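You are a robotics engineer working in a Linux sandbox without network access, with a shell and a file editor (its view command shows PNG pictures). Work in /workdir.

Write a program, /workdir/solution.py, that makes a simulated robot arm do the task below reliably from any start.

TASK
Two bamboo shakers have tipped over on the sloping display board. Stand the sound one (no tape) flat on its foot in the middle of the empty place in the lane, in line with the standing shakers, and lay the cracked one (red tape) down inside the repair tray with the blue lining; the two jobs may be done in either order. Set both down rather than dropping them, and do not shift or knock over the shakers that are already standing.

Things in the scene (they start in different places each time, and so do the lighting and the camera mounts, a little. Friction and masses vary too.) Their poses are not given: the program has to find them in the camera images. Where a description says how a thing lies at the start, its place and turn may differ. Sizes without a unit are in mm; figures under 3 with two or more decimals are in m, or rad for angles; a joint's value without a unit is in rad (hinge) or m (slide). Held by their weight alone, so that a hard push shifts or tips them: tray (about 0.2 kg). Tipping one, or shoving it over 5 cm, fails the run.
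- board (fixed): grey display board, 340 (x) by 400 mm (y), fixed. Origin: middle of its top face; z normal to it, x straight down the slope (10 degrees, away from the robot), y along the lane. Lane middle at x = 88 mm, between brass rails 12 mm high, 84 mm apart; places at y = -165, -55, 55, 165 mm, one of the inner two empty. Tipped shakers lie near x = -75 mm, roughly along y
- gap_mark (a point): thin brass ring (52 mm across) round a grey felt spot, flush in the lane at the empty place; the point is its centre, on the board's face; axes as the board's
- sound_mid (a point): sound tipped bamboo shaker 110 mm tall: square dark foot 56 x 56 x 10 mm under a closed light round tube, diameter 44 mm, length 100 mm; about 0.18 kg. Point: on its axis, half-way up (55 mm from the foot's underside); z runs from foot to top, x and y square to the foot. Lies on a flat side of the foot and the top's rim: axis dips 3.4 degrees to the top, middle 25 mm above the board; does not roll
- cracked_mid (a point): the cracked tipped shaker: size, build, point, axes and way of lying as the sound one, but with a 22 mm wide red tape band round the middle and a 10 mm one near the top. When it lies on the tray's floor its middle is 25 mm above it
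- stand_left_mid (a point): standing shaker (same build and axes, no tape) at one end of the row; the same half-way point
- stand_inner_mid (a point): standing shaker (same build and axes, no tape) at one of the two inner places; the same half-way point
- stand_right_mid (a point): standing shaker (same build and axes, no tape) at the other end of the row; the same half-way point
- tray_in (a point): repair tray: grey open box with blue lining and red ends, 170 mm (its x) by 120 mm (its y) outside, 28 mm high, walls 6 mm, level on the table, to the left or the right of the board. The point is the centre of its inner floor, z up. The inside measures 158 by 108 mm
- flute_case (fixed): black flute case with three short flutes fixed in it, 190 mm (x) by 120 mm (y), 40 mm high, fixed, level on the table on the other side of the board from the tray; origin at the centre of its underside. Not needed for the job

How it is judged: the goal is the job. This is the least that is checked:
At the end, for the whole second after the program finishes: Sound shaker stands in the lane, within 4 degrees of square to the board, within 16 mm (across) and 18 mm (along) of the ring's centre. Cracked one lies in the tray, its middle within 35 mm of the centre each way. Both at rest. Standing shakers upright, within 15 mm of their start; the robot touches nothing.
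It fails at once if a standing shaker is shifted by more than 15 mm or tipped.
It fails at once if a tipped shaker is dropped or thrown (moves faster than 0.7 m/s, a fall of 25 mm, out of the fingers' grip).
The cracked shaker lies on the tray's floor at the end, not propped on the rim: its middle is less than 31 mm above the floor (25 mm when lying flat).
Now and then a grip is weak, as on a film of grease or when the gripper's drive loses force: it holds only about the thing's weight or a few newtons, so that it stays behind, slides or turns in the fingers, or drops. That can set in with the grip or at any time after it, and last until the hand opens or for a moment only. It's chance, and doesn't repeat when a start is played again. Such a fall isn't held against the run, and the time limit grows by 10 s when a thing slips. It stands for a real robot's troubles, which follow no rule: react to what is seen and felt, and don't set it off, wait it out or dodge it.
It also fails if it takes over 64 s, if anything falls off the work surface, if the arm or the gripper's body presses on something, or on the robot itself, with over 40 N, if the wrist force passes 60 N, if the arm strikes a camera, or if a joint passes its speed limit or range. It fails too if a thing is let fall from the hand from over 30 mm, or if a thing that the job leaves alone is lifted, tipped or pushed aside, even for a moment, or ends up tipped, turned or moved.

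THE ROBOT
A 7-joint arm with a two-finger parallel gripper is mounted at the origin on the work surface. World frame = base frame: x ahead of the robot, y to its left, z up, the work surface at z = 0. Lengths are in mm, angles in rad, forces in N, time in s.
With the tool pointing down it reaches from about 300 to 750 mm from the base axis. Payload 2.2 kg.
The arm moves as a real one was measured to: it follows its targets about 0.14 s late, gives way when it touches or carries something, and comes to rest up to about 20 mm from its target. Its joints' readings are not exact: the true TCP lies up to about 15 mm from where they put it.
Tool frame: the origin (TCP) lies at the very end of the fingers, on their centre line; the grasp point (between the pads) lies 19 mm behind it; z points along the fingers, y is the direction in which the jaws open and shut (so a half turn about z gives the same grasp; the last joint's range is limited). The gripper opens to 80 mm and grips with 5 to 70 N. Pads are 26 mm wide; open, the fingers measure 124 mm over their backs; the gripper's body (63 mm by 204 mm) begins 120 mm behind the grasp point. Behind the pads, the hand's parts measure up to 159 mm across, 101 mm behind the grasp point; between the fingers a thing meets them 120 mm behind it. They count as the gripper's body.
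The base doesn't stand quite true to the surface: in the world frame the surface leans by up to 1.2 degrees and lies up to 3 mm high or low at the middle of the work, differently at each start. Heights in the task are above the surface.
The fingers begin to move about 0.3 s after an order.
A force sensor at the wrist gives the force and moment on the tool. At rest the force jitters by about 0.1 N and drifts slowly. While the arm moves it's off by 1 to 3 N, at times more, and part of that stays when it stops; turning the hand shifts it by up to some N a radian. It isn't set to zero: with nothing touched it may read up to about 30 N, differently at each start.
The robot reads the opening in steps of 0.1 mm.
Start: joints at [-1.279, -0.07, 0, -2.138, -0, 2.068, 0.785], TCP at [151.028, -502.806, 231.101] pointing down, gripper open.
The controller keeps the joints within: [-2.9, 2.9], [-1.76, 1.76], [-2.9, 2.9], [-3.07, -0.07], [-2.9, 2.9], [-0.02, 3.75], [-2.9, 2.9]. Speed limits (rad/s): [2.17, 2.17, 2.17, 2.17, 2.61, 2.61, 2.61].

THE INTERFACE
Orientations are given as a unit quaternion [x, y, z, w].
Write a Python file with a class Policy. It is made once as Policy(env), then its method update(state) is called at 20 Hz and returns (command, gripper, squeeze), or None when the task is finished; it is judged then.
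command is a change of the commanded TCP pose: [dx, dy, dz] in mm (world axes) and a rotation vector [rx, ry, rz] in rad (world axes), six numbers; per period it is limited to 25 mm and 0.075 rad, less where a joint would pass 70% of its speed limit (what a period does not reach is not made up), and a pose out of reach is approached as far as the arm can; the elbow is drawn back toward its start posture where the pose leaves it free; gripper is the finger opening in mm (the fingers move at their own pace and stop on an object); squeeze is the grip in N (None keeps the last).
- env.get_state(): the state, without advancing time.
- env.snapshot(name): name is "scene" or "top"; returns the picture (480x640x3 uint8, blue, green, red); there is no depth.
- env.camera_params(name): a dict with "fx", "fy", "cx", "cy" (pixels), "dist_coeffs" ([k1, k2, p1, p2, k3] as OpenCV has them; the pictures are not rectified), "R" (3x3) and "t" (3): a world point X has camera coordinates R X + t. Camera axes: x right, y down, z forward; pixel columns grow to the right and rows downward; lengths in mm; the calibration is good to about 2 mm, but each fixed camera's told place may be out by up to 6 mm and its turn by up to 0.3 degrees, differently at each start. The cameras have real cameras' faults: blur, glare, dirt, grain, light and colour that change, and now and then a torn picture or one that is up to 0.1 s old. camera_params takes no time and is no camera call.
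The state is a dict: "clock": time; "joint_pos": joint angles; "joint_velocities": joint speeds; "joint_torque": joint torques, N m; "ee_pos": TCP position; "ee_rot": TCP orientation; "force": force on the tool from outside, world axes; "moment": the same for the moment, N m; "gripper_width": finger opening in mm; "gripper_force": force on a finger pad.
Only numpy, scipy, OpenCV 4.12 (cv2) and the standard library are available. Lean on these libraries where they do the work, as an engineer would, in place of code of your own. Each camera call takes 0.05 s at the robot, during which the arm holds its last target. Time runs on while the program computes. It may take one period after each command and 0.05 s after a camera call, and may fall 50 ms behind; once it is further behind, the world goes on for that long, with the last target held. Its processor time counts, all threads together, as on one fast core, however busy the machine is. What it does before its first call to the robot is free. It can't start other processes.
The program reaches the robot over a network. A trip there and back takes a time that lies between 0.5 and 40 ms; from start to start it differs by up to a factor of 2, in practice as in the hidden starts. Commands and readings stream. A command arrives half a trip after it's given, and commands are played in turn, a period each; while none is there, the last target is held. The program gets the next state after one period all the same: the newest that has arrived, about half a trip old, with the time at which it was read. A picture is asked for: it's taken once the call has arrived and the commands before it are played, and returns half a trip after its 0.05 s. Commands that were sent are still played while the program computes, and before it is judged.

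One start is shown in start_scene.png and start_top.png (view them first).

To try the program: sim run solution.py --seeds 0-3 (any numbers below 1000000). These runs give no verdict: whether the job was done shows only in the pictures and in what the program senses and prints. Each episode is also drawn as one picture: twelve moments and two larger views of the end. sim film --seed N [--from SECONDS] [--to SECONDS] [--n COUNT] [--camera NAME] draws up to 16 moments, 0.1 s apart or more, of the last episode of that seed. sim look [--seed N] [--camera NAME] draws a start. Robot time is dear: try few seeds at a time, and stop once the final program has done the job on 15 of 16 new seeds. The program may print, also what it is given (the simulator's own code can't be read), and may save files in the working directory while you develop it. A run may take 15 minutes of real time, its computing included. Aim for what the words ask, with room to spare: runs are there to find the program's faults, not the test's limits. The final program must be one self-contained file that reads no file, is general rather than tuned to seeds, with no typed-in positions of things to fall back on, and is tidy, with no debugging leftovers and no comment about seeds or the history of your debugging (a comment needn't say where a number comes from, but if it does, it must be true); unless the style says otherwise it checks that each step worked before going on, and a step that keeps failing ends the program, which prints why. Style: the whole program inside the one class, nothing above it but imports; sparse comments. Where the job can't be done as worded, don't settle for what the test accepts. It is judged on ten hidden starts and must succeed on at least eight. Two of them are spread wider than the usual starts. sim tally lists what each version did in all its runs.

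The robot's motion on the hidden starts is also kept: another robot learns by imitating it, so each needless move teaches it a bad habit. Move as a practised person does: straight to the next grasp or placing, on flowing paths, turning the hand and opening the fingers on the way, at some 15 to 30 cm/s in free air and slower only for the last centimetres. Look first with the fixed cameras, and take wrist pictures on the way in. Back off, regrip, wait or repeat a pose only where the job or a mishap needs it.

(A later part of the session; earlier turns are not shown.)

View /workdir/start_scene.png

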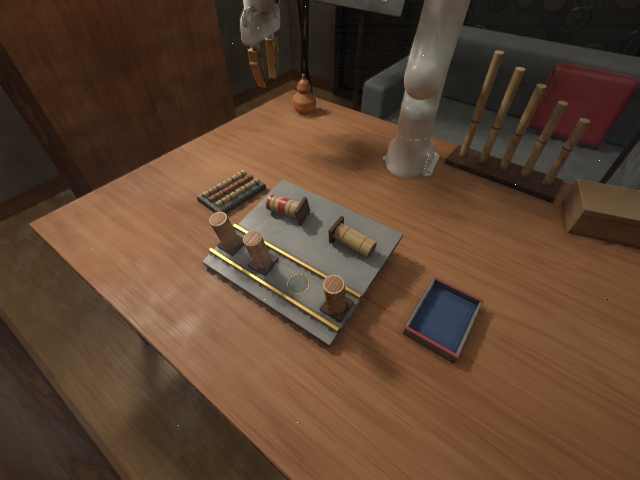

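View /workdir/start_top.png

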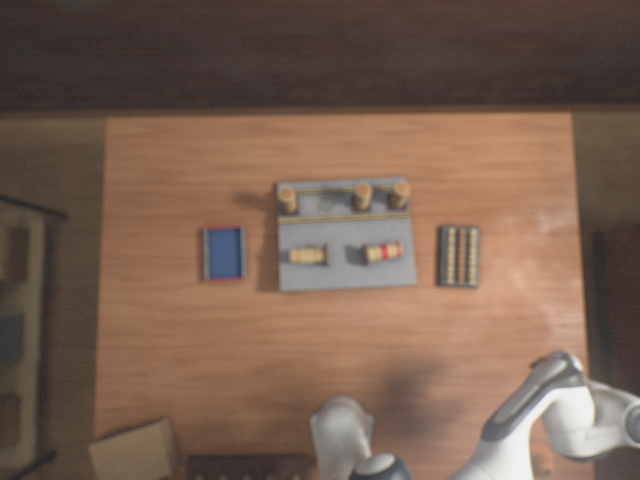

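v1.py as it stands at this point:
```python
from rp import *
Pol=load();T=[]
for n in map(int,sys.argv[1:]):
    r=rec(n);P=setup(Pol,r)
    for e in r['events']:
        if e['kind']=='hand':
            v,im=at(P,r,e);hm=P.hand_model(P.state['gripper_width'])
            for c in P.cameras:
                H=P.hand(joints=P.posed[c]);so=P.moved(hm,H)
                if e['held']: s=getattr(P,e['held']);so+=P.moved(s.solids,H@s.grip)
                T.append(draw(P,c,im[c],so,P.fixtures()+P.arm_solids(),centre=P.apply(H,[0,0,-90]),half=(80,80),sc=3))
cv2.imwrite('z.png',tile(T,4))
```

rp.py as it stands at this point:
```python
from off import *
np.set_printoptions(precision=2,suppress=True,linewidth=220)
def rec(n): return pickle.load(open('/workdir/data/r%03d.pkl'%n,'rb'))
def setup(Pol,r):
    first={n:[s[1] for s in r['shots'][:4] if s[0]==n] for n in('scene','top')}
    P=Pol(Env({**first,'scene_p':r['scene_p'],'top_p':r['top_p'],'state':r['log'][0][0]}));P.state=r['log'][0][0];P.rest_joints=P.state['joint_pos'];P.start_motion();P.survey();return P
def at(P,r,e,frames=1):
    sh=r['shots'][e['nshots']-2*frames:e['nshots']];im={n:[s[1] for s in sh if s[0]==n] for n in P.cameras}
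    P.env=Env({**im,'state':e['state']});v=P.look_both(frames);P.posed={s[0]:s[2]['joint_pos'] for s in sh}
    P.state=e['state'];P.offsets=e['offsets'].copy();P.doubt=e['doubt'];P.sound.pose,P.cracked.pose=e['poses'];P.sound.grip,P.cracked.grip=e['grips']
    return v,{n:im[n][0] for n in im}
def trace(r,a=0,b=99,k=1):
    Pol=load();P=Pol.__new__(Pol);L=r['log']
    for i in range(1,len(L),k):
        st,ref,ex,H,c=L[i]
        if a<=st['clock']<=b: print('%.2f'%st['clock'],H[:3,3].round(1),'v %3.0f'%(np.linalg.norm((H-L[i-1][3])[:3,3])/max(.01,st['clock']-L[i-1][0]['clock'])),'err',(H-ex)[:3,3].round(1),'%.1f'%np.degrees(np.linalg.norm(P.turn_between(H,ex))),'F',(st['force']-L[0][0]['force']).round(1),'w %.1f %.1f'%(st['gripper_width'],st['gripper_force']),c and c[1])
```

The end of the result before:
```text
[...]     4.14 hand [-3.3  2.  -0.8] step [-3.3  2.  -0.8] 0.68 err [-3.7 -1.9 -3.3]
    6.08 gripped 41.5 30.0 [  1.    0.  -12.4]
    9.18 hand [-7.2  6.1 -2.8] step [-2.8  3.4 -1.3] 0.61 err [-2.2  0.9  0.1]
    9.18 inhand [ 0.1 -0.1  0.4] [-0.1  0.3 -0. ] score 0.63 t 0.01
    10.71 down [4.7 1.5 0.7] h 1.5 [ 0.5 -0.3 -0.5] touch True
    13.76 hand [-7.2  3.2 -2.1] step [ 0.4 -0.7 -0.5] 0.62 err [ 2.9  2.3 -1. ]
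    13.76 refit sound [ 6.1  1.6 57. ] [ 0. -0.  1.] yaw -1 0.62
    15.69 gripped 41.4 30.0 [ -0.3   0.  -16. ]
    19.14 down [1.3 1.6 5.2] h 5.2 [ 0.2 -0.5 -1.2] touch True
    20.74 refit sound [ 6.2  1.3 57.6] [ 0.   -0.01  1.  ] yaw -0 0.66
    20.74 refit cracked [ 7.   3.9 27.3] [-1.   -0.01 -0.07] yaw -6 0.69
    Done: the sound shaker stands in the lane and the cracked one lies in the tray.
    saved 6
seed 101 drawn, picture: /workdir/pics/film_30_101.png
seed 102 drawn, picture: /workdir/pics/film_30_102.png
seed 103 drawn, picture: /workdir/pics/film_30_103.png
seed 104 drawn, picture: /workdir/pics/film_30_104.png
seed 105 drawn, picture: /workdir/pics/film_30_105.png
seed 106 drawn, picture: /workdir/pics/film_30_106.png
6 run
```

```bash
cd /workdir; python3 v1.py 5 7; python3 -c "
from rp import *
trace(rec(7),8.4,11.6,1);print();trace(rec(7),17.2,18.8,1);print();trace(rec(6),8.7,11.5,2);print();trace(rec(3),8.7,11.5,2);print();trace(rec(5),17,19,2)"
```

View /workdir/z.png

```text
8.43 [564.7 110.  130.5] v 134 err [-15.1   0.7   4.8] 3.1 F [-6.6 -4.4 -2.1] w 42.2 29.3 0.0
8.47 [570.7 109.8 129.5] v 121 err [-16.7   0.5   6.2] 3.0 F [-6.1 -3.  -3.8] w 42.2 29.3 0.0
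8.53 [575.8 109.2 128.5] v 105 err [-18.1  -0.1   7.3] 2.7 F [-6.9 -3.1 -3.5] w 42.2 29.3 0.0
8.57 [579.9 108.4 127.3] v  88 err [-19.1  -0.9   7.8] 2.4 F [-7.1 -2.6 -3. ] w 42.2 29.3 0.0
8.62 [583.3 107.4 125.9] v  75 err [-19.3  -1.9   7.6] 1.9 F [-7.1 -2.6 -2.3] w 42.2 29.3 0.0
8.68 [585.9 106.6 124.4] v  63 err [-18.8  -2.7   6.8] 1.4 F [-7.6 -3.5 -2.4] w 42.2 29.3 0.0
8.72 [588.3 106.1 123. ] v  56 err [-17.5  -3.1   5.7] 0.9 F [-8.6 -4.  -3.6] w 42.2 29.3 0.0
8.78 [590.2 106.1 121.5] v  48 err [-16.   -3.1   4.3] 0.5 F [-7.2 -4.1 -2.4] w 42.2 29.3 0.0
8.82 [591.6 106.4 119.9] v  42 err [-14.7  -2.9   2.8] 0.4 F [-6.8 -2.8 -2.8] w 42.2 29.3 0.0
8.88 [592.8 106.8 118.5] v  39 err [-13.4  -2.5   1.3] 0.5 F [-7.  -2.2 -2.7] w 42.2 29.3 0.0
8.93 [594.1 107.3 117.4] v  35 err [-12.2  -1.9   0.2] 0.5 F [-6.8 -1.8 -3.5] w 42.2 29.3 0.0
8.97 [595.5 107.8 116.7] v  33 err [-10.8  -1.4  -0.5] 0.6 F [-6.5 -1.9 -3.3] w 42.2 29.3 0.0
9.03 [597.  108.4 116.3] v  33 err [-9.3 -0.8 -0.9] 0.6 F [-6.9 -2.  -4.2] w 42.2 29.3 0.0
9.07 [598.6 108.9 116.2] v  34 err [-7.6 -0.3 -1. ] 0.7 F [-6.6 -2.9 -3.1] w 42.2 29.3 0.0
9.12 [600.2 109.4 116.4] v  34 err [-6.   0.2 -0.8] 0.7 F [-7.  -2.9 -3.4] w 42.2 29.3 0.0
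9.18 [601.8 109.8 116.6] v  31 err [-4.5  0.5 -0.6] 0.7 F [-7.2 -2.9 -3.5] w 42.2 29.3 0.0
9.22 [603.1 110.1 116.8] v  28 err [-3.1  0.9 -0.4] 0.7 F [-7.3 -2.9 -3.7] w 42.2 29.3 0.0
9.28 [602.4 115.2 116.3] v 103 err [-2.   1.  -0.2] 0.8 F [-6.9 -2.5 -3. ] w 42.2 29.3 0.0
9.51 [605.1 115.4 116.6] v  12 err [0.7 1.3 0.1] 0.8 F [-7.1 -2.5 -3.4] w 42.2 29.3 0.0
9.56 [605.2 115.4 116.5] v   2 err [0.8 1.3 0.1] 0.9 F [-6.9 -2.5 -3.1] w 42.2 29.3 0.0
9.61 [605.2 115.4 116.4] v   2 err [ 0.9  1.2 -0. ] 0.9 F [-7.2 -2.5 -3.1] w 42.2 29.3 0.0
9.66 [605.2 115.5 116.4] v   3 err [0.9 1.4 0. ] 0.8 F [-7.1 -2.6 -3.5] w 42.2 29.3 0.0
9.71 [605.1 115.5 116. ] v   7 err [0.7 1.5 0.1] 0.8 F [-7.  -2.3 -2.8] w 42.2 29.3 0.0
9.76 [604.9 115.5 115.4] v  14 err [0.4 1.6 0.3] 0.8 F [-7.  -3.  -2.7] w 42.2 29.3 0.0
9.81 [604.6 115.4 114.4] v  21 err [-0.1  1.7  0.7] 0.8 F [-6.8 -2.3 -2.5] w 42.2 29.3 0.0
9.86 [604.1 115.1 113. ] v  30 err [-0.8  1.8  1.3] 0.8 F [-7.2 -2.2 -2.6] w 42.2 29.3 0.0
9.91 [603.7 114.8 111.2] v  38 err [-1.5  2.   2. ] 0.9 F [-6.9 -2.8 -3.1] w 42.2 29.3 0.0
9.96 [603.7 114.5 109.3] v  39 err [-1.9  2.2  3. ] 1.0 F [-6.9 -2.8 -2.7] w 42.2 29.3 0.0
10.01 [603.9 114.1 107.1] v  43 err [-2.   2.4  4. ] 1.0 F [-6.7 -2.8 -3. ] w 42.2 29.3 0.0
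10.06 [604.3 113.8 104.8] v  48 err [-2.   2.5  4.7] 1.0 F [-6.8 -2.4 -2.7] w 42.2 29.3 0.0
10.11 [604.8 113.6 102.4] v  50 err [-1.8  2.8  5.1] 1.0 F [-6.9 -2.9 -2.9] w 42.2 29.3 0.0
10.16 [605.2 113.4  99.8] v  52 err [-1.5  3.   4.9] 0.9 F [-6.6 -2.2 -3.1] w 42.2 29.3 0.0
10.21 [605.6 113.3  97.3] v  51 err [-1.2  3.2  4.4] 0.8 F [-7.4 -2.5 -2.9] w 42.2 29.3 0.0
10.26 [605.9 113.2  94.9] v  50 err [-0.8  3.2  3.6] 0.7 F [-7.  -2.1 -3.3] w 42.2 29.3 0.0
10.31 [606.3 113.   92.5] v  47 err [-0.3  3.1  2.6] 0.6 F [-6.7 -3.  -3.1] w 42.2 29.3 0.0
10.36 [606.5 112.6  90.4] v  44 err [0.1 2.8 1.7] 0.5 F [-7.1 -2.6 -3.1] w 42.2 29.3 0.0
10.41 [606.9 112.2  88.5] v  40 err [0.7 2.3 0.9] 0.5 F [-7.3 -2.  -3.5] w 42.2 29.3 0.0
10.46 [607.9 111.9  87.7] v  28 err [1.9 2.1 1.1] 0.3 F [-6.8 -1.5 -1.1] w 42.2 29.4 0.0
10.51 [608.9 111.6  87.6] v  21 err [3.1 1.8 2.2] 0.3 F [-7.3 -2.6 -0.5] w 42.2 29.4 0.0
10.56 [609.5 111.2  87.5] v  13 err [3.9 1.5 3.2] 0.3 F [-6.7 -1.7 -0.9] w 42.2 29.4 0.0
10.61 [609.8 110.9  87.5] v  10 err [4.4 1.1 4.2] 0.3 F [-7.  -2.  -0.5] w 42.2 29.4 0.0
10.66 [610.2 110.6  87.4] v   9 err [5.  0.9 5.2] 0.4 F [-7.4 -2.2 -0.7] w 42.2 29.4 0.0
10.71 [610.5 110.5  87.3] v   7 err [5.5 0.7 6.2] 0.4 F [-7.3 -1.9 -0.1] w 42.2 29.4 0.0
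10.76 [610.8 110.4  87.2] v   7 err [6.  0.7 7.2] 0.5 F [-7.5 -2.3  0.7] w 42.2 29.3 64.0
10.81 [611.1 110.4  87. ] v   7 err [6.5 0.7 8.1] 0.6 F [-7.1 -2.4  0.8] w 42.1 29.4 64.0
10.86 [611.4 110.4  86.9] v   6 err [7.  0.8 9. ] 0.6 F [-6.9 -2.3  1.2] w 42.1 29.4 64.0
10.91 [611.4 110.4  86.9] v   1 err [6.6 0.7 6.9] 0.6 F [-7.  -2.   1.1] w 42.1 29.4 64.0
10.96 [611.4 110.3  86.8] v   2 err [6.2 0.6 4.2] 0.6 F [-7.3 -2.   1.4] w 42.1 29.4 64.0
11.01 [611.4 110.4  86.8] v   2 err [6.2 0.7 4.2] 0.6 F [-7.2 -2.   1.4] w 42.1 29.4 64.0
11.06 [611.5 110.4  86.8] v   1 err [6.2 0.7 4.3] 0.6 F [-7.3 -2.3  1.5] w 42.1 29.4 64.0
11.11 [611.5 110.4  86.8] v   1 err [6.2 0.7 4.2] 0.6 F [-6.8 -1.9  0.6] w 42.3 22.0 64.0
11.16 [611.4 110.4  86.7] v   3 err [6.2 0.6 4.1] 0.6 F [-7.4 -2.  -1.7] w 44.9 0.1 64.0
11.21 [611.3 110.3  86.3] v   8 err [6.  0.6 3.8] 0.6 F [-7.1 -2.1 -2.1] w 49.0 0.0 64.0
11.26 [611.1 110.1  85.8] v  12 err [5.8 0.4 3.2] 0.6 F [-7.5 -2.2 -1.6] w 53.7 0.0 64.0
11.31 [611.  110.   85.4] v  10 err [5.7 0.2 2.8] 0.5 F [-7.  -2.3 -1.5] w 58.6 0.0 64.0
11.36 [610.8 109.9  84.9] v  10 err [5.6 0.1 2.3] 0.5 F [-6.9 -2.3 -1.6] w 62.0 0.0 64.0
11.41 [610.7 109.8  84.7] v   5 err [5.6 0.  1.8] 0.5 F [-7.4 -2.3 -1.6] w 63.3 0.0 64.0
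11.46 [610.7 109.8  84.7] v   0 err [5.9 0.  0.8] 0.5 F [-7.1 -2.5 -1.7] w 63.7 0.0 64.0
11.51 [610.7 109.8  84.7] v   1 err [ 6.6  0.1 -1. ] 0.5 F [-7.1 -2.5 -1.8] w 63.9 0.0 64.0
11.56 [610.8 110.   84.9] v   5 err [ 7.7  0.3 -3.9] 0.5 F [-7.2 -2.6 -2.3] w 64.0 0.0 64.0

17.24 [ 471.5 -261.    97.7] v 201 err [-0.6 14.2  1.8] 3.6 F [-4.6 -3.1 -2.9] w 40.2 30.0 0.0
17.29 [ 471.3 -270.6   95.7] v 197 err [ 0.3 14.   1.1] 3.5 F [-4.1 -3.5 -3.6] w 40.2 30.0 0.0
17.34 [ 471.  -279.5   93.5] v 184 err [ 1.1 13.7  0.7] 3.3 F [-4.5 -2.1 -3.8] w 40.2 30.0 0.0
17.39 [ 470.5 -287.5   90.8] v 168 err [ 1.7 13.1  0.8] 3.0 F [-4.1 -3.3 -1.6] w 40.2 30.0 0.0
17.44 [ 470.1 -294.1   87.5] v 148 err [ 2.1 12.4  1.4] 2.6 F [-5.7 -2.3 -0.8] w 40.2 30.0 0.0
17.49 [ 469.6 -299.4   83.5] v 132 err [ 2.3 11.1  2.6] 2.1 F [-4.9 -1.6 -1. ] w 40.2 30.0 0.0
17.54 [ 469.  -303.6   79. ] v 125 err [2.2 9.4 4.1] 1.5 F [-4.7 -2.5 -1.3] w 40.2 30.0 0.0
17.59 [ 468.3 -306.9   74. ] v 121 err [1.7 7.2 5.7] 0.8 F [-5.  -2.2 -0.7] w 40.2 30.0 0.0
17.64 [ 467.5 -309.9   68.8] v 120 err [1.  4.7 7.2] 0.3 F [-4.3 -1.3 -2.5] w 40.2 30.0 0.0
17.69 [ 466.7 -312.4   63.6] v 116 err [0.3 2.3 8.1] 0.1 F [-4.7 -2.8 -2.8] w 40.2 30.0 0.0
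17.74 [ 466.2 -314.4   58.6] v 109 err [-0.2  0.3  8.4] 0.5 F [-4.6 -1.6 -2.3] w 40.2 30.0 0.0
17.79 [ 465.9 -315.9   53.6] v 104 err [-0.5 -1.2  8.1] 0.7 F [-5.  -1.7 -2.1] w 40.2 30.0 0.0
17.84 [ 465.9 -316.8   48.9] v  98 err [-0.5 -2.1  7.2] 0.9 F [-4.9 -1.8 -2.6] w 40.2 30.0 0.0
17.89 [ 466.  -317.2   44.3] v  92 err [-0.3 -2.5  6. ] 1.0 F [-4.  -2.3 -2.3] w 40.2 30.0 0.0
17.94 [ 466.3 -317.2   40.1] v  84 err [-0.  -2.5  4.8] 1.0 F [-4.4 -1.7 -2.8] w 40.2 30.0 0.0
17.99 [ 466.6 -317.    36.2] v  77 err [ 0.3 -2.3  3.4] 1.0 F [-5.9 -1.6 -1.6] w 40.2 30.0 0.0
18.04 [ 467.8 -317.3   34.9] v  37 err [ 1.5 -2.6  4.2] 1.0 F [-6.7 -1.   5.8] w 40.2 30.0 0.0
18.09 [ 469.4 -317.7   35.5] v  35 err [ 3.1 -3.   6.5] 1.0 F [-4.5 -2.3 -0.2] w 40.2 30.0 0.0
18.14 [ 470.1 -317.6   35.4] v  14 err [ 3.8 -2.9  7.8] 1.0 F [-6.4 -0.9 -0.2] w 40.2 30.0 0.0
18.19 [ 471.1 -318.    36.1] v  25 err [ 4.8 -3.3  5.4] 1.0 F [-5.2 -2.4 -1.1] w 40.2 30.0 0.0
18.24 [ 471.6 -317.9   36.2] v  11 err [ 5.3 -3.2  1.7] 1.0 F [-5.4 -1.5 -2.4] w 40.2 30.0 0.0
18.29 [ 472.1 -317.9   36.5] v  12 err [ 5.8 -3.2  1.6] 1.0 F [-5.5 -2.  -3. ] w 40.2 30.0 0.0
18.34 [ 473.1 -318.2   37.3] v  26 err [ 6.8 -3.5  1.5] 1.1 F [-5.4 -1.7 -2.4] w 40.2 30.0 0.0
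18.39 [ 474.  -318.5   38.4] v  28 err [ 7.6 -3.8  1. ] 1.1 F [-5.  -1.7 -2.3] w 40.2 30.0 0.0
18.44 [ 474.7 -318.4   39.6] v  29 err [ 8.3 -3.8  0.2] 1.1 F [-4.6 -2.3 -2.1] w 40.2 30.0 0.0
18.49 [ 475.1 -318.2   41.1] v  31 err [ 8.8 -3.5 -0.7] 1.1 F [-5.  -1.9 -2.2] w 40.2 30.0 0.0
18.54 [ 475.3 -317.7   42.6] v  31 err [ 8.9 -3.  -1.6] 1.2 F [-4.9 -1.7 -2.3] w 40.2 30.0 0.0
18.59 [ 475.4 -317.2   44. ] v  31 err [ 9.  -2.5 -2.2] 1.2 F [-4.9 -1.9 -2.2] w 40.2 30.0 0.0
18.64 [ 475.4 -316.8   45.5] v  30 err [ 9.  -2.1 -2.2] 1.2 F [-4.8 -1.6 -2. ] w 40.2 30.0 0.0
18.69 [ 475.3 -316.5   46.8] v  27 err [ 8.9 -1.8 -1.9] 1.2 F [-5.3 -1.3 -2.3] w 40.2 30.0 0.0
18.74 [ 474.8 -313.1   45.9] v  71 err [ 8.6 -1.6 -1.2] 1.2 F [-4.7 -1.5 -1.9] w 40.2 30.0 0.0

8.72 [681.2 100.5 116.3] v  56 err [-11.7  -4.5   0.1] 0.7 F [-3.  -3.5 -3.5] w 41.5 30.0 0.0
8.82 [682.9 102.7 113.3] v  36 err [-10.1  -2.4  -2.8] 0.5 F [-3.8 -3.6 -3.6] w 41.5 30.0 0.0
8.93 [684.8 104.5 112.7] v  27 err [-8.2 -0.5 -3.5] 0.6 F [-4.1 -3.  -4. ] w 41.5 30.0 0.0
9.03 [687.3 105.6 113.9] v  32 err [-5.7  0.6 -2.3] 0.6 F [-3.7 -3.1 -2.8] w 41.5 30.0 0.0
9.12 [689.7 105.9 115.5] v  29 err [-3.3  0.9 -0.6] 0.7 F [-3.4 -3.5 -2.7] w 41.5 30.0 0.0
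9.41 [690.3 109.  115.9] v  11 err [0.1 0.6 1.1] 0.9 F [-3.3 -3.2 -3. ] w 41.5 30.0 0.0
9.51 [690.4 109.  115.6] v   4 err [0.3 0.6 0.8] 0.9 F [-3.2 -3.2 -3.2] w 41.5 30.0 0.0
9.61 [690.3 109.2 114.9] v  10 err [0.2 0.8 0.6] 0.9 F [-2.9 -3.3 -3.1] w 41.5 30.0 0.0
9.71 [689.7 109.  112.9] v  25 err [-0.3  1.1  0.9] 0.8 F [-2.9 -3.  -3.1] w 41.5 30.0 0.0
9.81 [688.7 108.3 109.3] v  42 err [-1.   1.2  2. ] 0.7 F [-3.4 -2.5 -2.4] w 41.5 30.0 0.0
9.91 [688.1 107.4 104.9] v  46 err [-1.3  1.4  3.6] 0.7 F [-2.8 -3.2 -2.8] w 41.5 30.0 0.0
10.01 [688.2 106.5 100.3] v  46 err [-0.8  1.4  4.5] 0.6 F [-3.2 -3.5 -3.1] w 41.5 30.0 0.0
10.11 [688.7 105.9  95.8] v  44 err [-0.   1.2  3.8] 0.6 F [-3.  -3.5 -2.5] w 41.5 30.0 0.0
10.21 [689.1 105.6  91.8] v  39 err [0.8 1.1 2.4] 0.6 F [-3.  -2.6 -3.1] w 41.5 30.0 0.0
10.31 [689.5 105.6  88.3] v  35 err [1.5 1.  1.1] 0.6 F [-3.3 -2.9 -3.2] w 41.5 30.0 0.0
10.41 [690.2 105.6  85.9] v  21 err [2.6 1.1 0.9] 0.6 F [-2.9 -3.5 -0.4] w 41.5 30.0 0.0
10.51 [691.3 105.8  85.9] v   7 err [4.1 1.3 3. ] 0.6 F [-3.3 -3.5 -0.9] w 41.5 30.0 0.0
10.61 [691.8 105.9  85.8] v   5 err [4.8 1.5 5.1] 0.7 F [-3.3 -3.3 -0.4] w 41.5 30.0 0.0
10.71 [692.2 106.   85.6] v   6 err [5.7 1.6 7.1] 0.8 F [-3.1 -3.7  0.8] w 41.5 30.0 64.0
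10.81 [692.7 106.1  85.5] v   5 err [6.5 1.8 9.1] 0.8 F [-3.5 -3.4  1.2] w 41.5 30.0 64.0
10.91 [692.8 106.1  85.5] v   2 err [5.8 1.7 4.4] 0.8 F [-3.5 -3.3  0.8] w 41.5 30.0 64.0
11.01 [692.8 106.1  85.5] v   1 err [5.8 1.7 4.4] 0.9 F [-3.5 -3.2  0.6] w 41.5 30.0 64.0
11.11 [692.8 106.2  85.5] v   1 err [5.8 1.8 4.5] 0.9 F [-3.4 -3.1 -0.7] w 44.4 0.0 64.0
11.21 [692.5 106.4  85.1] v   7 err [5.6 2.  4. ] 0.9 F [-3.4 -3.3 -1.2] w 53.1 0.0 64.0
11.31 [692.2 106.5  84.5] v   7 err [5.2 2.1 3.4] 0.8 F [-3.  -3.2 -1.4] w 61.9 0.0 64.0
11.41 [691.8 106.5  84.1] v   5 err [5.3 2.2 1.8] 0.8 F [-3.4 -3.2 -1.6] w 63.7 0.0 64.0

8.78 [587.5 -60.5 110.2] v  88 err [-7.8 -7.5 -0.9] 1.6 F [ 0.2 -1.2 -2.5] w 41.5 29.9 0.0
8.88 [590.7 -57.3 105.9] v  54 err [-5.7 -5.2 -4.8] 1.0 F [ 0.2 -0.  -1.6] w 41.5 29.9 0.0
8.98 [592.3 -54.5 104.5] v  32 err [-4.2 -2.4 -6.2] 0.7 F [ 0.3 -0.9 -1.5] w 41.5 29.9 0.0
9.08 [591.1 -46.  105. ] v 150 err [-3.  -0.4 -5.5] 0.7 F [ 0.2 -1.  -1.4] w 41.5 29.9 0.0
9.37 [593.7 -45.2 107.3] v   4 err [-0.4  0.5 -3.2] 0.7 F [ 0.4 -0.4 -1.6] w 41.5 29.9 0.0
9.47 [593.8 -45.4 107.4] v   2 err [-0.2  0.4 -3. ] 0.7 F [-0.  -0.3 -1.4] w 41.5 29.9 0.0
9.57 [593.8 -45.9 107.4] v   6 err [-0.1  0.4 -1.8] 0.7 F [ 0.1 -0.4 -1.6] w 41.5 29.9 0.0
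9.67 [593.9 -46.8 107.3] v  12 err [0.4 0.8 1.3] 0.7 F [ 0.4 -0.5 -1.7] w 41.5 29.9 0.0
9.77 [594.2 -48.1 106.2] v  20 err [1.3 1.5 5.1] 0.6 F [-0.3 -0.4 -1.2] w 41.5 29.9 0.0
9.87 [594.5 -49.1 103.6] v  30 err [2.3 2.2 7.3] 0.5 F [-0.2 -1.  -0.9] w 41.5 29.9 0.0
9.97 [594.7 -49.7  99.8] v  39 err [3.  2.4 7.2] 0.5 F [-0.  -0.7 -1.5] w 41.5 29.9 0.0
10.07 [594.7 -50.5  95.5] v  45 err [3.4 1.9 5.3] 0.5 F [-0.2  0.2 -2.5] w 41.5 29.9 0.0
10.17 [594.3 -51.3  91. ] v  46 err [3.4 1.  3. ] 0.5 F [-0.  -0.4 -1.4] w 41.5 29.9 0.0
10.27 [593.5 -51.9  87. ] v  39 err [3.  0.3 1.2] 0.5 F [-0.4 -0.  -1.9] w 41.5 29.9 0.0
10.37 [594.2 -52.3  85.7] v  12 err [ 4.1 -0.1  2.1] 0.6 F [-0.3 -0.4  0.5] w 41.5 29.9 0.0
10.47 [594.5 -52.3  85.5] v   3 err [ 4.8 -0.1  4.1] 0.7 F [-0.1 -0.   1.2] w 41.5 29.9 0.0
10.57 [594.6 -52.2  85.4] v   2 err [ 5.2 -0.1  6.1] 0.8 F [-0.  -0.3  2.4] w 41.5 29.9 64.0
10.67 [594.8 -52.1  85.4] v   3 err [ 5.8 -0.1  8.2] 0.9 F [-0.4 -0.4  2.8] w 41.5 29.9 64.0
10.77 [594.8 -52.1  85.4] v   1 err [5.  0.  3.5] 0.9 F [-0.3 -0.4  2.3] w 41.5 29.9 64.0
10.87 [594.8 -52.1  85.3] v   1 err [4.9 0.  3.5] 0.9 F [-0.  -0.4  2.2] w 41.5 29.9 64.0
10.97 [594.8 -52.2  85.4] v   1 err [ 5.  -0.1  3.6] 0.9 F [ 0.4 -0.5 -0. ] w 44.4 0.1 64.0
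11.07 [593.9 -52.1  84.6] v  12 err [4.1 0.  2.8] 0.9 F [ 0.1 -0.2  0.4] w 53.1 0.0 64.0
11.17 [593.  -52.2  83.9] v  11 err [3.2 0.  2. ] 0.8 F [ 0.3 -0.4  0.2] w 61.9 0.0 64.0
11.27 [592.7 -52.1  83.6] v   2 err [3.3 0.  0.5] 0.8 F [ 0.1 -0.5  0.1] w 63.7 0.0 64.0
11.37 [592.8 -52.2  83.9] v   7 err [ 5.2 -0.1 -4.3] 0.8 F [ 0.  -0.1 -0.3] w 64.0 0.0 64.0
11.47 [592.4 -52.1  86.9] v  42 err [  8.4  -0.2 -11.6] 0.8 F [-0.2 -0.  -0.6] w 64.0 0.0 80.0

17.05 [520.2 122.6 108.7] v 239 err [ -6.1 -11.3   6.8] 4.9 F [ 0.7  0.7 -1.9] w 40.5 30.0 0.0
17.15 [518.9 147.2 110.3] v 248 err [ -9.3 -12.3  10.9] 4.6 F [-1.   0.9 -1.6] w 40.5 30.0 0.0
17.25 [517.2 172.2 109. ] v 253 err [-11.7 -13.2  12.1] 4.3 F [-0.4  2.4 -2.5] w 40.5 30.0 0.0
17.35 [517.2 197.2 105.1] v 255 err [-11.3 -14.2  10.6] 4.1 F [ 1.4  1.8 -1.6] w 40.5 30.0 0.0
17.45 [517.6 222.1  99.6] v 256 err [ -9.1 -15.2   7.5] 3.8 F [ 1.   1.7 -1.2] w 40.5 30.0 0.0
17.55 [517.5 246.9  93.7] v 253 err [ -6.2 -16.2   4. ] 3.6 F [ 1.6  1.5 -3.4] w 40.5 30.0 0.0
17.65 [516.6 270.1  87.7] v 233 err [ -3.4 -16.7   1.5] 3.3 F [-0.2  2.9 -4.7] w 40.5 30.0 0.0
17.75 [515.4 288.6  80.5] v 187 err [ -1.4 -15.4   1.1] 2.6 F [ 0.1  4.1 -3. ] w 40.5 30.0 0.0
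17.85 [514.4 300.7  71.3] v 143 err [ -0.6 -11.7   3.2] 1.5 F [-1.3  3.  -2.3] w 40.5 30.0 0.0
17.95 [513.4 308.5  61.1] v 125 err [-1.1 -6.1  6.3] 0.6 F [-1.6  2.5 -2. ] w 40.5 30.0 0.0
18.05 [512.6 313.9  51.2] v 110 err [-1.8 -0.8  7.8] 0.6 F [ 0.1  1.3 -2.7] w 40.5 30.0 0.0
18.15 [512.6 316.6  41.8] v  95 err [-1.7  1.8  6.9] 0.8 F [-2.7  2.5 -2.2] w 40.5 30.0 0.0
18.25 [513.3 317.   33.3] v  83 err [-1.   2.1  4.8] 0.8 F [-1.8  2.4 -2.3] w 40.5 30.0 0.0
18.35 [514.1 316.1  26.3] v  66 err [-0.1  1.2  2.4] 0.7 F [-0.8  1.8 -2.1] w 40.5 30.0 0.0
18.45 [515.4 315.4  22.3] v  32 err [1.2 0.6 1.5] 0.5 F [-1.7  1.6  1.8] w 40.5 30.0 64.0
18.55 [516.  315.6  22.1] v   8 err [1.8 0.8 3.6] 0.5 F [-2.   1.3  1.8] w 40.5 30.0 64.0
18.65 [517.4 316.4  23.1] v  21 err [ 3.2  1.6 -0.6] 0.6 F [-0.5  1.9  0.9] w 40.5 30.0 64.0
18.75 [518.5 316.6  23.6] v  10 err [ 4.3  1.7 -0.1] 0.7 F [-1.3  2.2  0.5] w 40.5 30.0 64.0
18.85 [518.9 316.3  23.6] v   5 err [ 4.7  1.4 -0.1] 0.8 F [-0.9  2.9 -0.6] w 43.3 1.9 64.0
18.95 [519.4 315.4  23.4] v  11 err [ 5.2  0.6 -0.4] 0.9 F [-0.6  2.  -0.2] w 52.1 0.0 64.0
```

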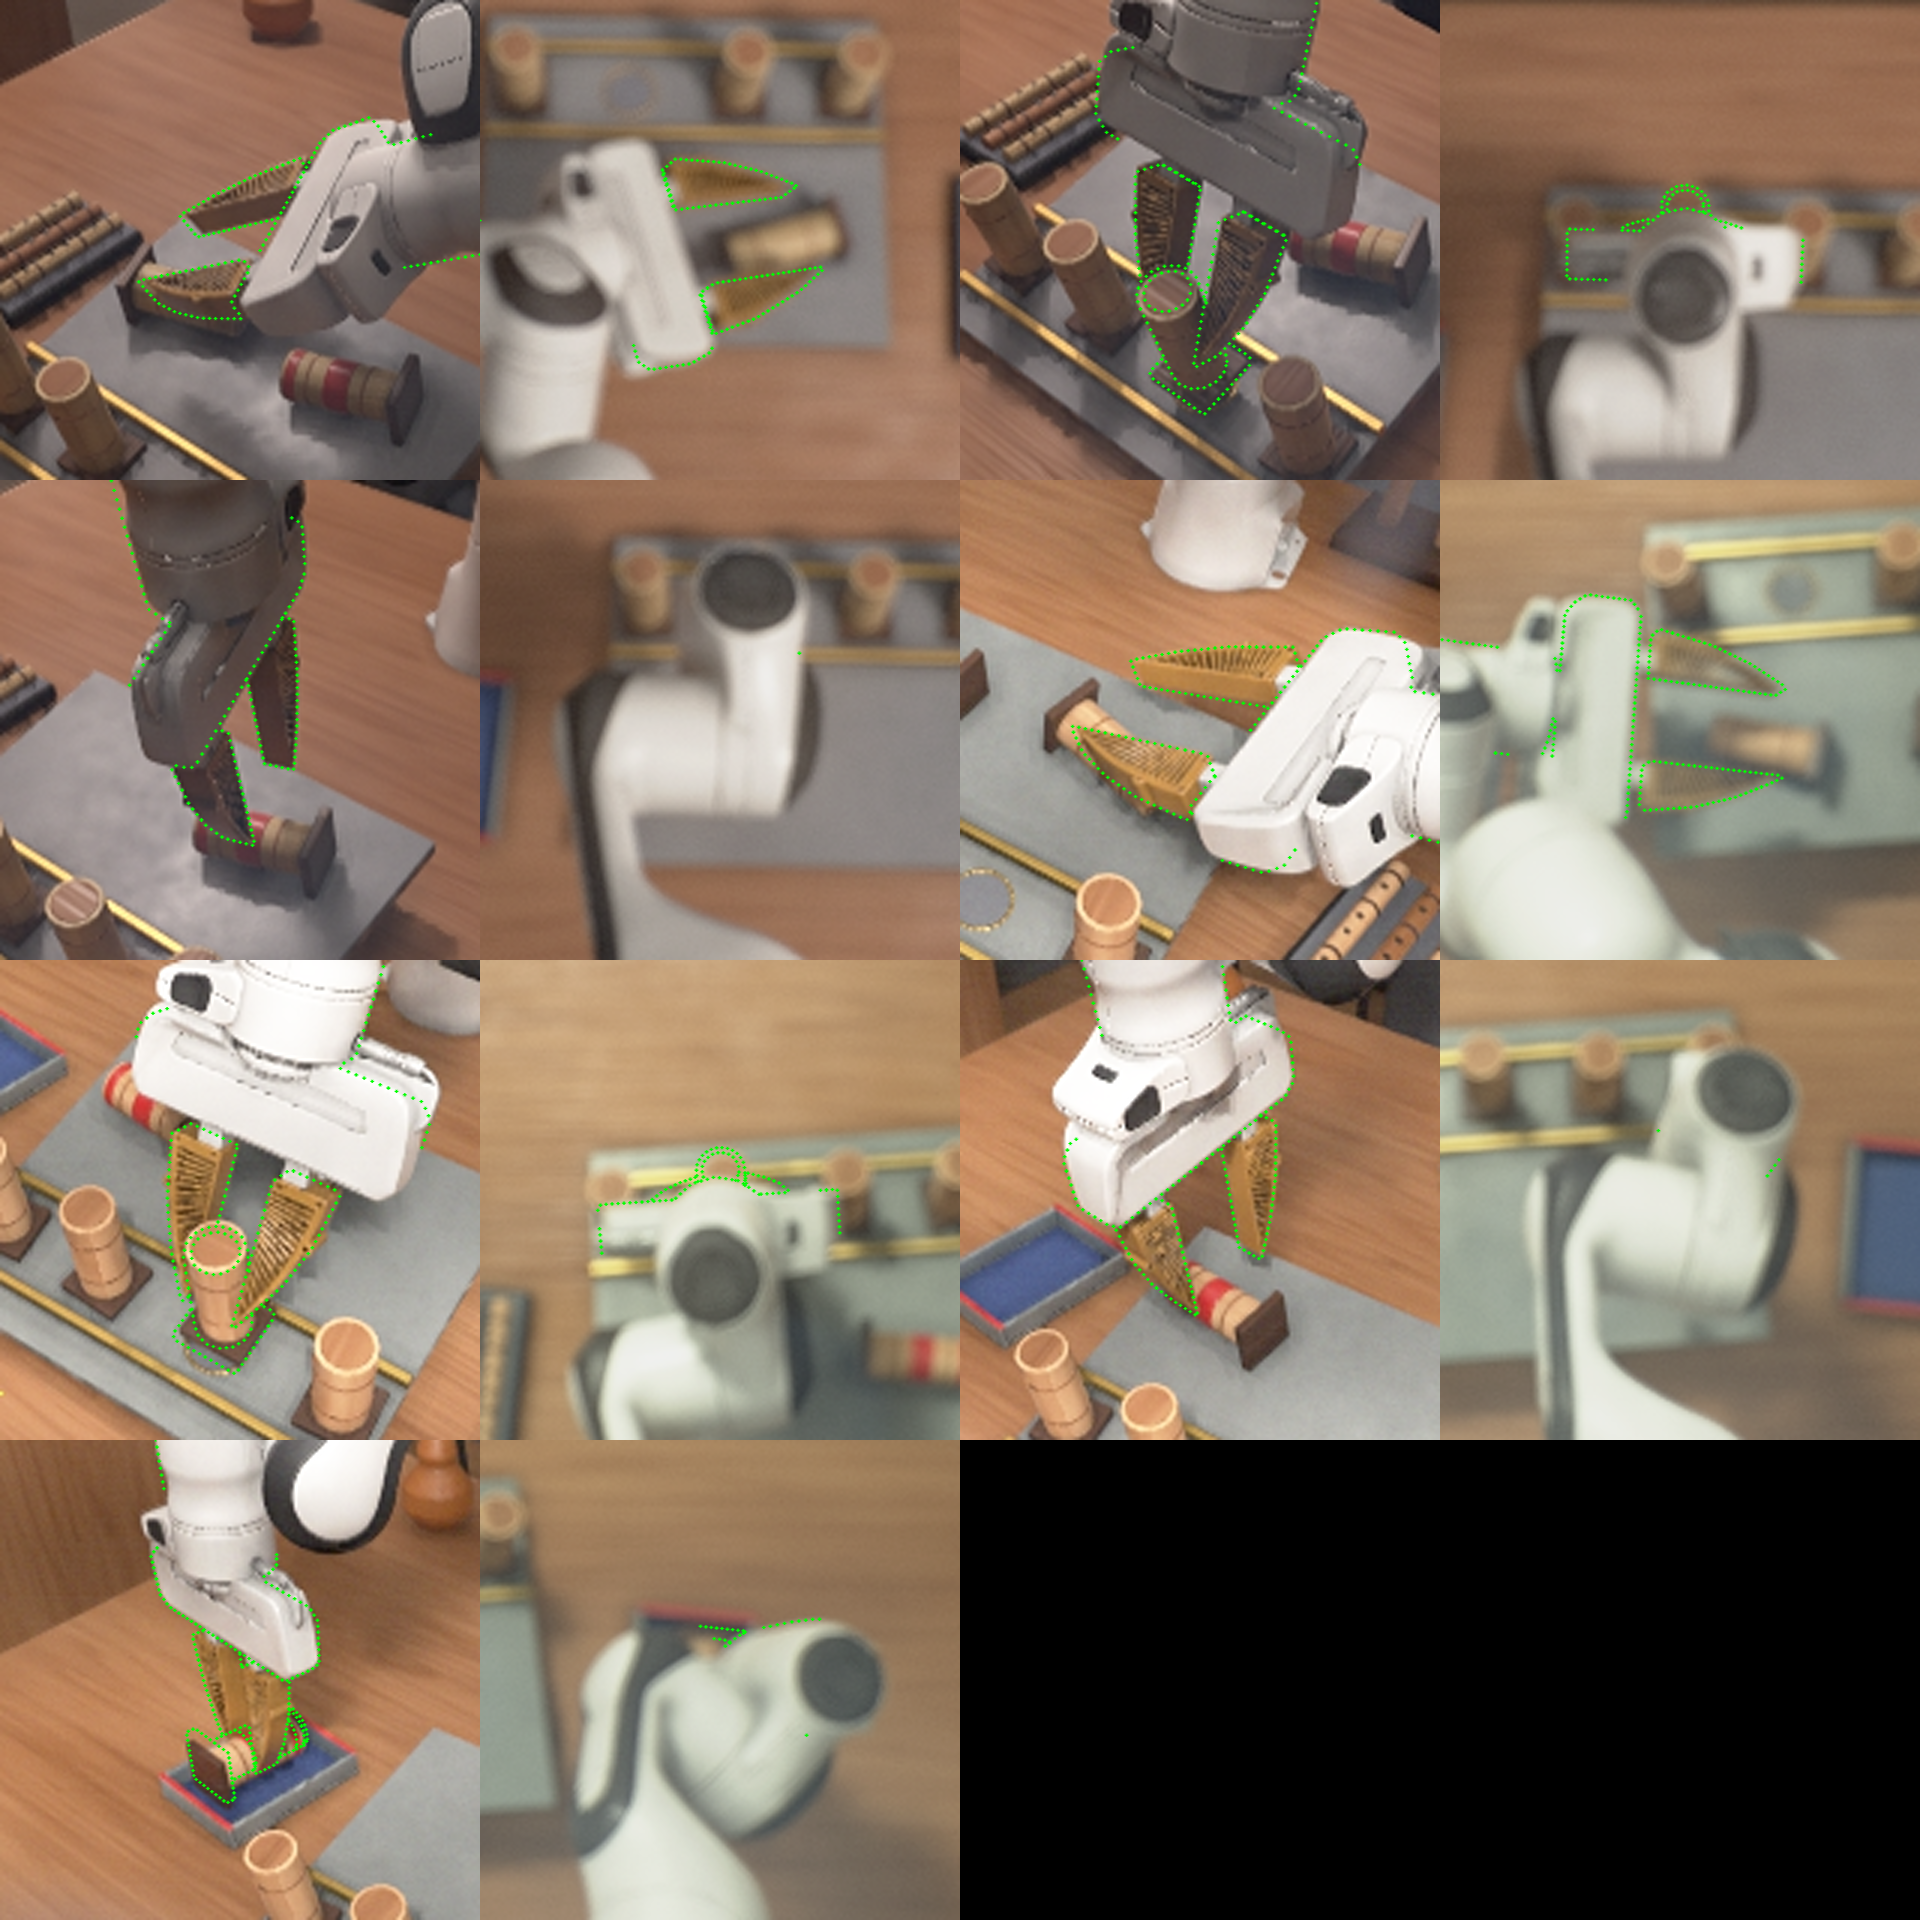

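```bash
cd /workdir; python3 -c "
from rp import *
for n in range(8):
    r=rec(n);w=[l[0]['gripper_width'] for l in r['log'] if l[0]['gripper_force']>20];print(n,' '.join('%.1f'%x for x in w[::4]))
trace(rec(7),15.2,17.3,1)
r=rec(7);T=[]
for n in (7,3,1):
  r=rec(n);P=setup(load(),r)
  for e in r['events']:
    if e['kind']=='inhand':
        v,im=at(P,r,e);T.append(draw(P,'scene',im['scene'],[],centre=P.apply(P.hand(),[0,0,-30]),half=(30,40),sc=14))
cv2.imwrite('z.png',tile(T[:2],2))
"
```

View /workdir/z.png

```text
0 41.7 41.7 41.7 41.7 41.7 41.7 41.7 41.7 41.7 41.7 41.7 41.7 41.7 41.7 41.7 41.7 41.7 41.7 41.7 41.7 41.7 41.9 41.4 41.4 41.4 41.4 41.4 41.4 41.4 41.4 41.4 41.4 41.4 41.4 41.4 41.4 41.4 41.4 41.4
1 41.7 41.7 41.7 41.7 41.7 41.7 41.7 41.7 41.7 41.7 41.7 41.7 41.7 41.7 41.7 41.7 41.7 41.7 41.7 41.7 41.7 41.4 41.4 41.4 41.4 41.4 41.4 41.4 41.4 41.4 41.4 41.4 41.4 41.4 41.4 41.4 41.4 41.4 41.4 41.4 41.4 41.5
2 41.5 41.5 41.5 41.5 41.5 41.5 41.5 41.5 41.5 41.5 41.5 41.5 41.5 41.5 41.5 41.5 41.5 41.5 41.5 41.5 41.5 41.5 41.4 41.4 41.4 41.4 41.4 41.4 41.4 41.4 41.4 41.4 41.4 41.4 41.4 41.4 41.4 41.4 41.4 41.4 41.4
3 41.5 41.5 41.5 41.5 41.5 41.5 41.5 41.5 41.5 41.5 41.5 41.5 41.5 41.5 41.5 41.5 41.5 41.5 41.5 41.5 41.5 41.5 41.5 41.8 41.4 41.4 41.4 41.4 41.4 41.4 41.4 41.4 41.4 41.4 41.4 41.4 41.4 41.4 41.4 41.4 41.4 41.4 41.5
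4 41.9 41.8 41.8 41.8 41.8 41.8 41.8 41.8 41.8 41.8 41.8 41.8 41.8 41.8 41.8 41.8 41.8 41.8 41.8 41.7 41.7 41.7 41.4 41.4 41.4 41.4 41.4 41.4 41.4 41.4 41.4 41.4 41.4 41.4 41.4 41.4 41.4 41.4 41.4 41.4 41.4 41.4
5 41.4 41.4 41.4 41.4 41.4 41.4 41.4 41.4 41.4 41.4 41.4 41.4 41.4 41.4 41.4 41.4 41.4 41.4 41.4 41.4 41.4 41.4 41.4 41.4 41.4 41.5 41.4 41.4 41.4 41.4 40.5 40.5 40.5 40.5 40.5 40.5 40.5 40.5 40.5 40.6
6 41.5 41.5 41.5 41.5 41.5 41.5 41.5 41.5 41.5 41.5 41.5 41.5 41.5 41.5 41.5 41.5 41.5 41.5 41.5 41.5 41.5 41.5 41.5 41.5 41.5 41.4 41.4 41.4 41.4 41.4 41.4 41.4 40.5 40.5 40.5 40.5 40.5 40.5 40.5 40.5 40.5 40.5 40.5 40.5
7 42.2 42.2 42.2 42.2 42.2 42.2 42.2 42.2 42.2 42.2 42.2 42.2 42.2 42.2 42.2 42.2 42.2 42.2 42.2 42.2 42.2 42.2 42.2 42.1 41.4 40.8 40.2 40.2 40.2 40.2 40.2 40.2 40.2 40.2 40.2 40.2 40.2 40.2 40.2 40.2 40.2 40.2 40.2 40.2 40.2 40.2
15.24 [443.  -70.5  82.2] v   2 err [-0.2 -2.5 -1.1] 0.6 F [-2.3 -8.5  0.1] w 63.5 0.0 0.0
15.29 [443.1 -70.5  82.2] v   2 err [-0.1 -2.5 -1.1] 0.6 F [-1.9 -8.1  0.3] w 58.4 0.0 0.0
15.34 [443.2 -70.6  82.2] v   3 err [-0.  -2.6 -1.1] 0.6 F [-2.4 -8.3  0.4] w 53.5 0.0 0.0
15.39 [443.4 -70.6  82.2] v   5 err [ 0.2 -2.6 -1.1] 0.6 F [-1.8 -8.2  0.4] w 48.5 0.1 0.0
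15.44 [443.8 -70.6  82.2] v   8 err [ 0.6 -2.6 -1.1] 0.6 F [-2.1 -8.2  0.4] w 43.5 1.5 0.0
15.49 [443.9 -70.6  82.2] v   1 err [ 0.7 -2.6 -1.1] 0.6 F [-2.2 -8.6  0.2] w 41.4 29.9 0.0
15.54 [443.9 -70.6  82.2] v   1 err [ 0.7 -2.6 -1.1] 0.6 F [-2.2 -8.6  0.6] w 41.4 29.9 0.0
15.59 [443.9 -70.6  82.2] v   1 err [ 0.7 -2.6 -1.2] 0.6 F [-1.9 -9.   0.8] w 41.4 29.9 0.0
15.64 [443.9 -70.6  82.2] v   1 err [ 0.7 -2.6 -1.2] 0.6 F [-1.6 -8.4  0.2] w 40.9 22.3 0.0
15.69 [443.9 -70.6  82.2] v   1 err [ 0.7 -2.6 -1.2] 0.5 F [-2.1 -8.2 -0. ] w 42.1 9.4 0.0
15.74 [443.9 -70.5  82.1] v   1 err [ 0.6 -2.5 -1.6] 0.5 F [-1.9 -8.7  0.3] w 42.2 8.4 0.0
15.79 [443.9 -70.5  82.2] v   1 err [ 0.4 -2.5 -2.7] 0.5 F [-1.9 -8.7  0.1] w 42.2 8.3 0.0
15.84 [444.1 -70.5  82.3] v   5 err [ 0.2 -2.5 -4.9] 0.5 F [-2.7 -8.8 -0.5] w 42.2 8.3 0.0
15.89 [444.8 -70.5  82.9] v  19 err [ 0.2 -2.5 -8. ] 0.5 F [-2.2 -8.2 -1.3] w 42.2 8.3 0.0
15.94 [445.8 -70.7  84.4] v  36 err [  0.2  -2.5 -11.5] 0.6 F [-2.5 -7.4 -2.1] w 42.2 8.3 0.0
15.99 [447.  -71.5  86.8] v  55 err [ -0.   -2.5 -14.9] 0.8 F [-2.9 -7.5 -0.9] w 42.2 8.3 0.0
16.04 [448.4 -73.   89.9] v  75 err [ -0.3  -2.1 -17.4] 1.4 F [-2.4 -7.7 -1.1] w 42.2 8.3 0.0
16.09 [450.3 -75.3  93.4] v  91 err [ -0.5  -1.  -18.5] 2.0 F [-2.5 -6.9 -1.6] w 40.8 30.2 0.0
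16.14 [452.1 -78.6  96.6] v 100 err [ -0.8   0.4 -18.4] 2.7 F [-2.5 -7.4 -1.6] w 40.2 30.0 0.0
16.19 [454.1 -83.   99.6] v 112 err [ -1.1   2.2 -16.9] 3.4 F [-2.9 -7.1 -2.8] w 40.2 30.0 0.0
16.24 [456.1 -88.2 102.3] v 126 err [ -1.4   4.3 -14.3] 4.0 F [-4.4 -7.1 -2.7] w 40.2 30.0 0.0
16.29 [458.1 -94.4 104.8] v 138 err [ -1.7   6.1 -11.2] 4.5 F [-3.3 -6.2 -3.8] w 40.2 30.0 0.0
16.34 [ 459.8 -101.2  107. ] v 147 err [-2.2  7.8 -8. ] 4.8 F [-4.1 -6.7 -3. ] w 40.2 30.0 0.0
16.39 [ 461.1 -108.5  109. ] v 154 err [-2.9  9.  -4.9] 5.0 F [-3.9 -7.2 -2.8] w 40.2 30.0 0.0
16.44 [ 461.8 -116.2  110.9] v 159 err [-4. 10. -2.] 5.0 F [-3.3 -7.1 -1.2] w 40.2 30.0 0.0
16.49 [ 462.2 -124.1  112.6] v 162 err [-5.3 10.8  0.7] 5.0 F [-4.4 -7.  -2.6] w 40.2 30.0 0.0
16.54 [ 462.4 -132.3  114.1] v 166 err [-6.6 11.5  3.3] 4.9 F [-4.7 -5.  -1.8] w 40.2 30.0 0.0
16.59 [ 462.8 -140.7  115.3] v 171 err [-7.6 12.   5.5] 4.8 F [-4.5 -6.2 -3.5] w 40.2 30.0 0.0
16.64 [ 463.4 -149.4  116.3] v 174 err [-8.2 12.4  7.6] 4.7 F [-5.5 -6.6 -4.5] w 40.2 30.0 0.0
16.69 [ 464.2 -158.1  116.8] v 176 err [-8.5 12.7  9.1] 4.5 F [-6.6 -5.1 -3.2] w 40.2 30.0 0.0
16.74 [ 465.  -167.   116.8] v 179 err [-8.5 13.  10.2] 4.4 F [-5.2 -4.9 -2.5] w 40.2 30.0 0.0
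16.79 [ 465.9 -175.9  116.2] v 179 err [-8.3 13.4 10.6] 4.3 F [-5.3 -4.6 -1.6] w 40.2 30.0 0.0
16.84 [ 466.9 -184.9  115. ] v 182 err [-7.8 13.7 10.5] 4.1 F [-4.3 -6.  -0.9] w 40.2 30.0 0.0
16.89 [ 467.8 -194.   113.4] v 185 err [-7.2 14.   9.9] 4.0 F [-4.3 -5.2 -2. ] w 40.2 30.0 0.0
16.94 [ 468.7 -203.1  111.3] v 189 err [-6.5 14.3  9. ] 3.9 F [-5.4 -4.4 -1.4] w 40.2 30.0 0.0
16.99 [ 469.6 -212.5  109.1] v 193 err [-5.6 14.4  7.8] 3.8 F [-5.8 -4.6 -1.1] w 40.2 30.0 0.0
17.04 [ 470.3 -221.9  106.7] v 195 err [-4.6 14.6  6.5] 3.8 F [-6.  -3.5 -1.5] w 40.2 30.0 0.0
17.09 [ 470.9 -231.6  104.3] v 199 err [-3.6 14.6  5.1] 3.7 F [-5.4 -4.4 -3.3] w 40.2 30.0 0.0
17.14 [ 471.3 -241.3  102. ] v 200 err [-2.5 14.5  3.9] 3.7 F [-5.4 -4.5 -2.5] w 40.2 30.0 0.0
17.19 [ 471.6 -251.1   99.9] v 202 err [-1.5 14.4  2.8] 3.6 F [-5.  -4.3 -3.2] w 40.2 30.0 0.0
17.24 [ 471.5 -261.    97.7] v 201 err [-0.6 14.2  1.8] 3.6 F [-4.6 -3.1 -2.9] w 40.2 30.0 0.0
17.29 [ 471.3 -270.6   95.7] v 197 err [ 0.3 14.   1.1] 3.5 F [-4.1 -3.5 -3.6] w 40.2 30.0 0.0
```

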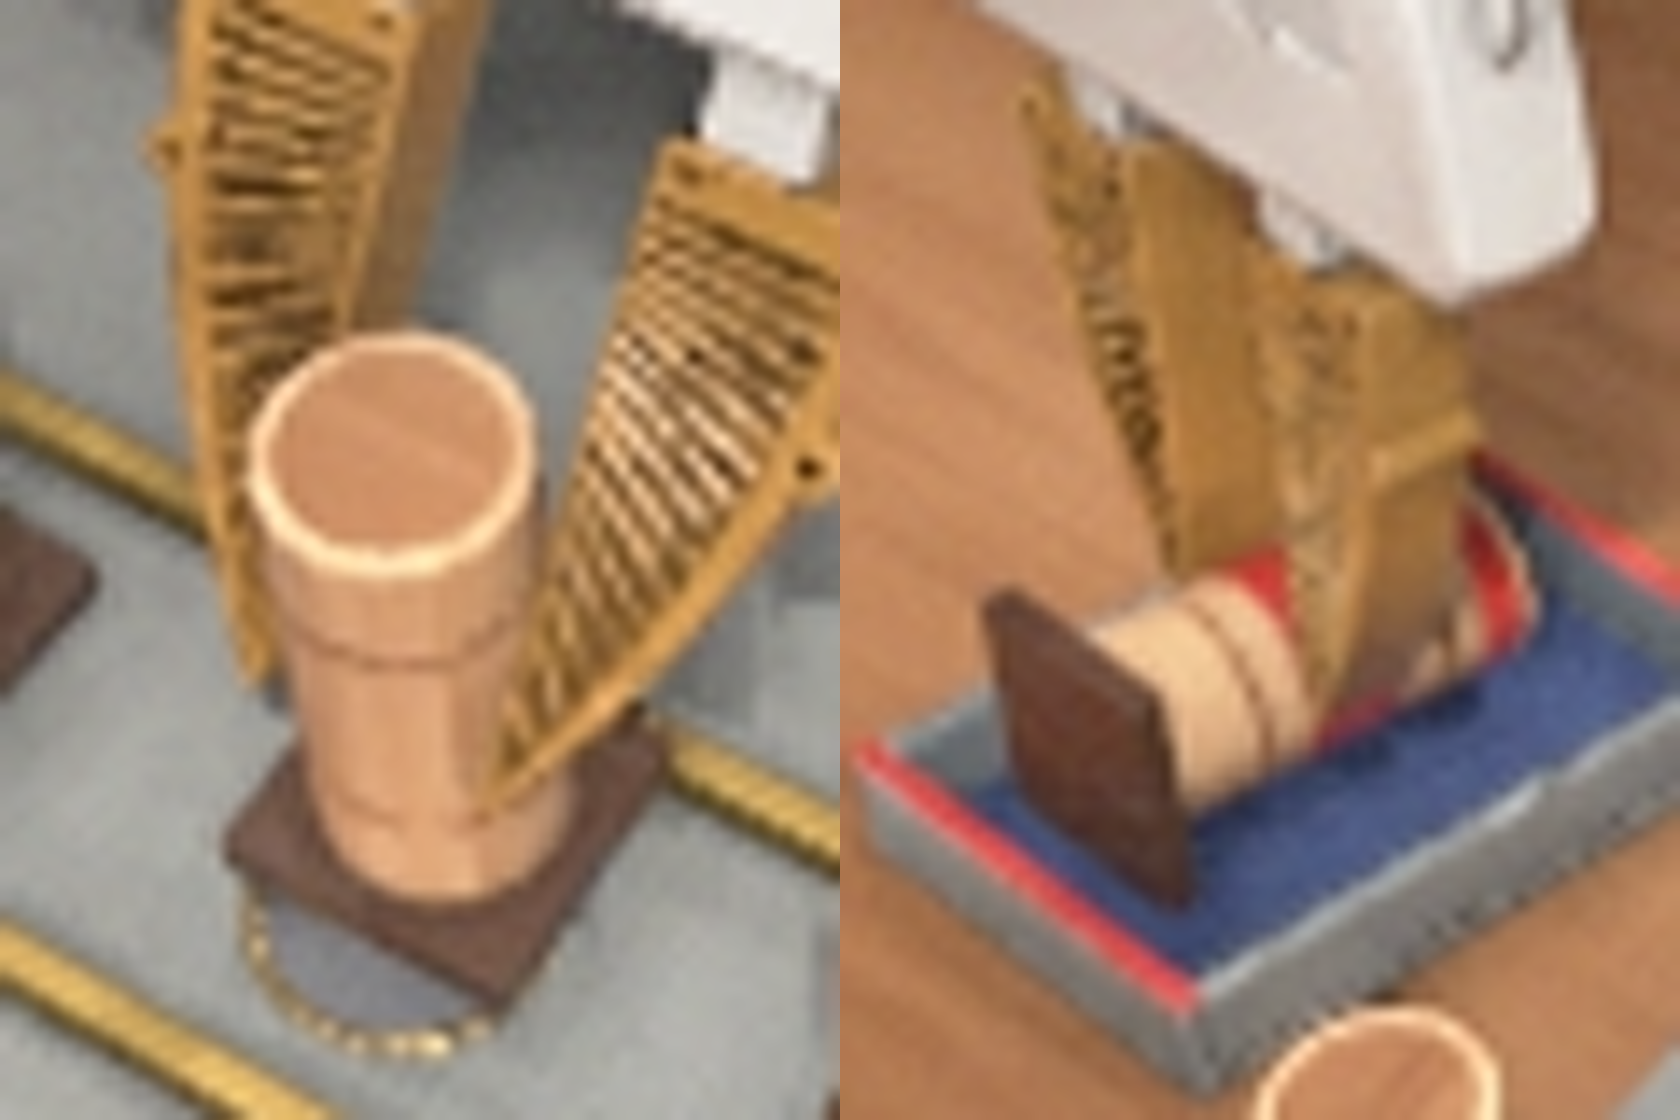

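```bash
cd /workdir; cat > ev.py <<'E'
from rp import *
for n in map(int,sys.argv[1:]):
    L=rec(n)['log'];on=False;out=[]
    for i,l in enumerate(L):
        st=l[0]
        if l[4] is None or l[4][1]>0: on=False;continue
        if st['gripper_force']>25 and not on:on=True;pw=st['gripper_width']
        if on and (st['gripper_force']<27 or abs(st['gripper_width']-pw)>.15): out.append('%.2f:%.1f/%.0f'%(st['clock'],st['gripper_width'],st['gripper_force']))
        if on:pw=st['gripper_width']
    print(n,' '.join(out[:40]))
E
python3 ev.py 0 1 2 3 4 5 6 7
```

```text
0 
1 
2 
3 
4 
5 16.80:41.5/15 16.85:40.5/30
6 17.04:40.8/23 17.09:41.5/14 17.14:40.5/30
7 15.64:40.9/22 15.69:42.1/9 15.74:42.2/8 15.79:42.2/8 15.84:42.2/8 15.89:42.2/8 15.94:42.2/8 15.99:42.2/8 16.04:42.2/8 16.09:40.8/30 16.14:40.2/30
```

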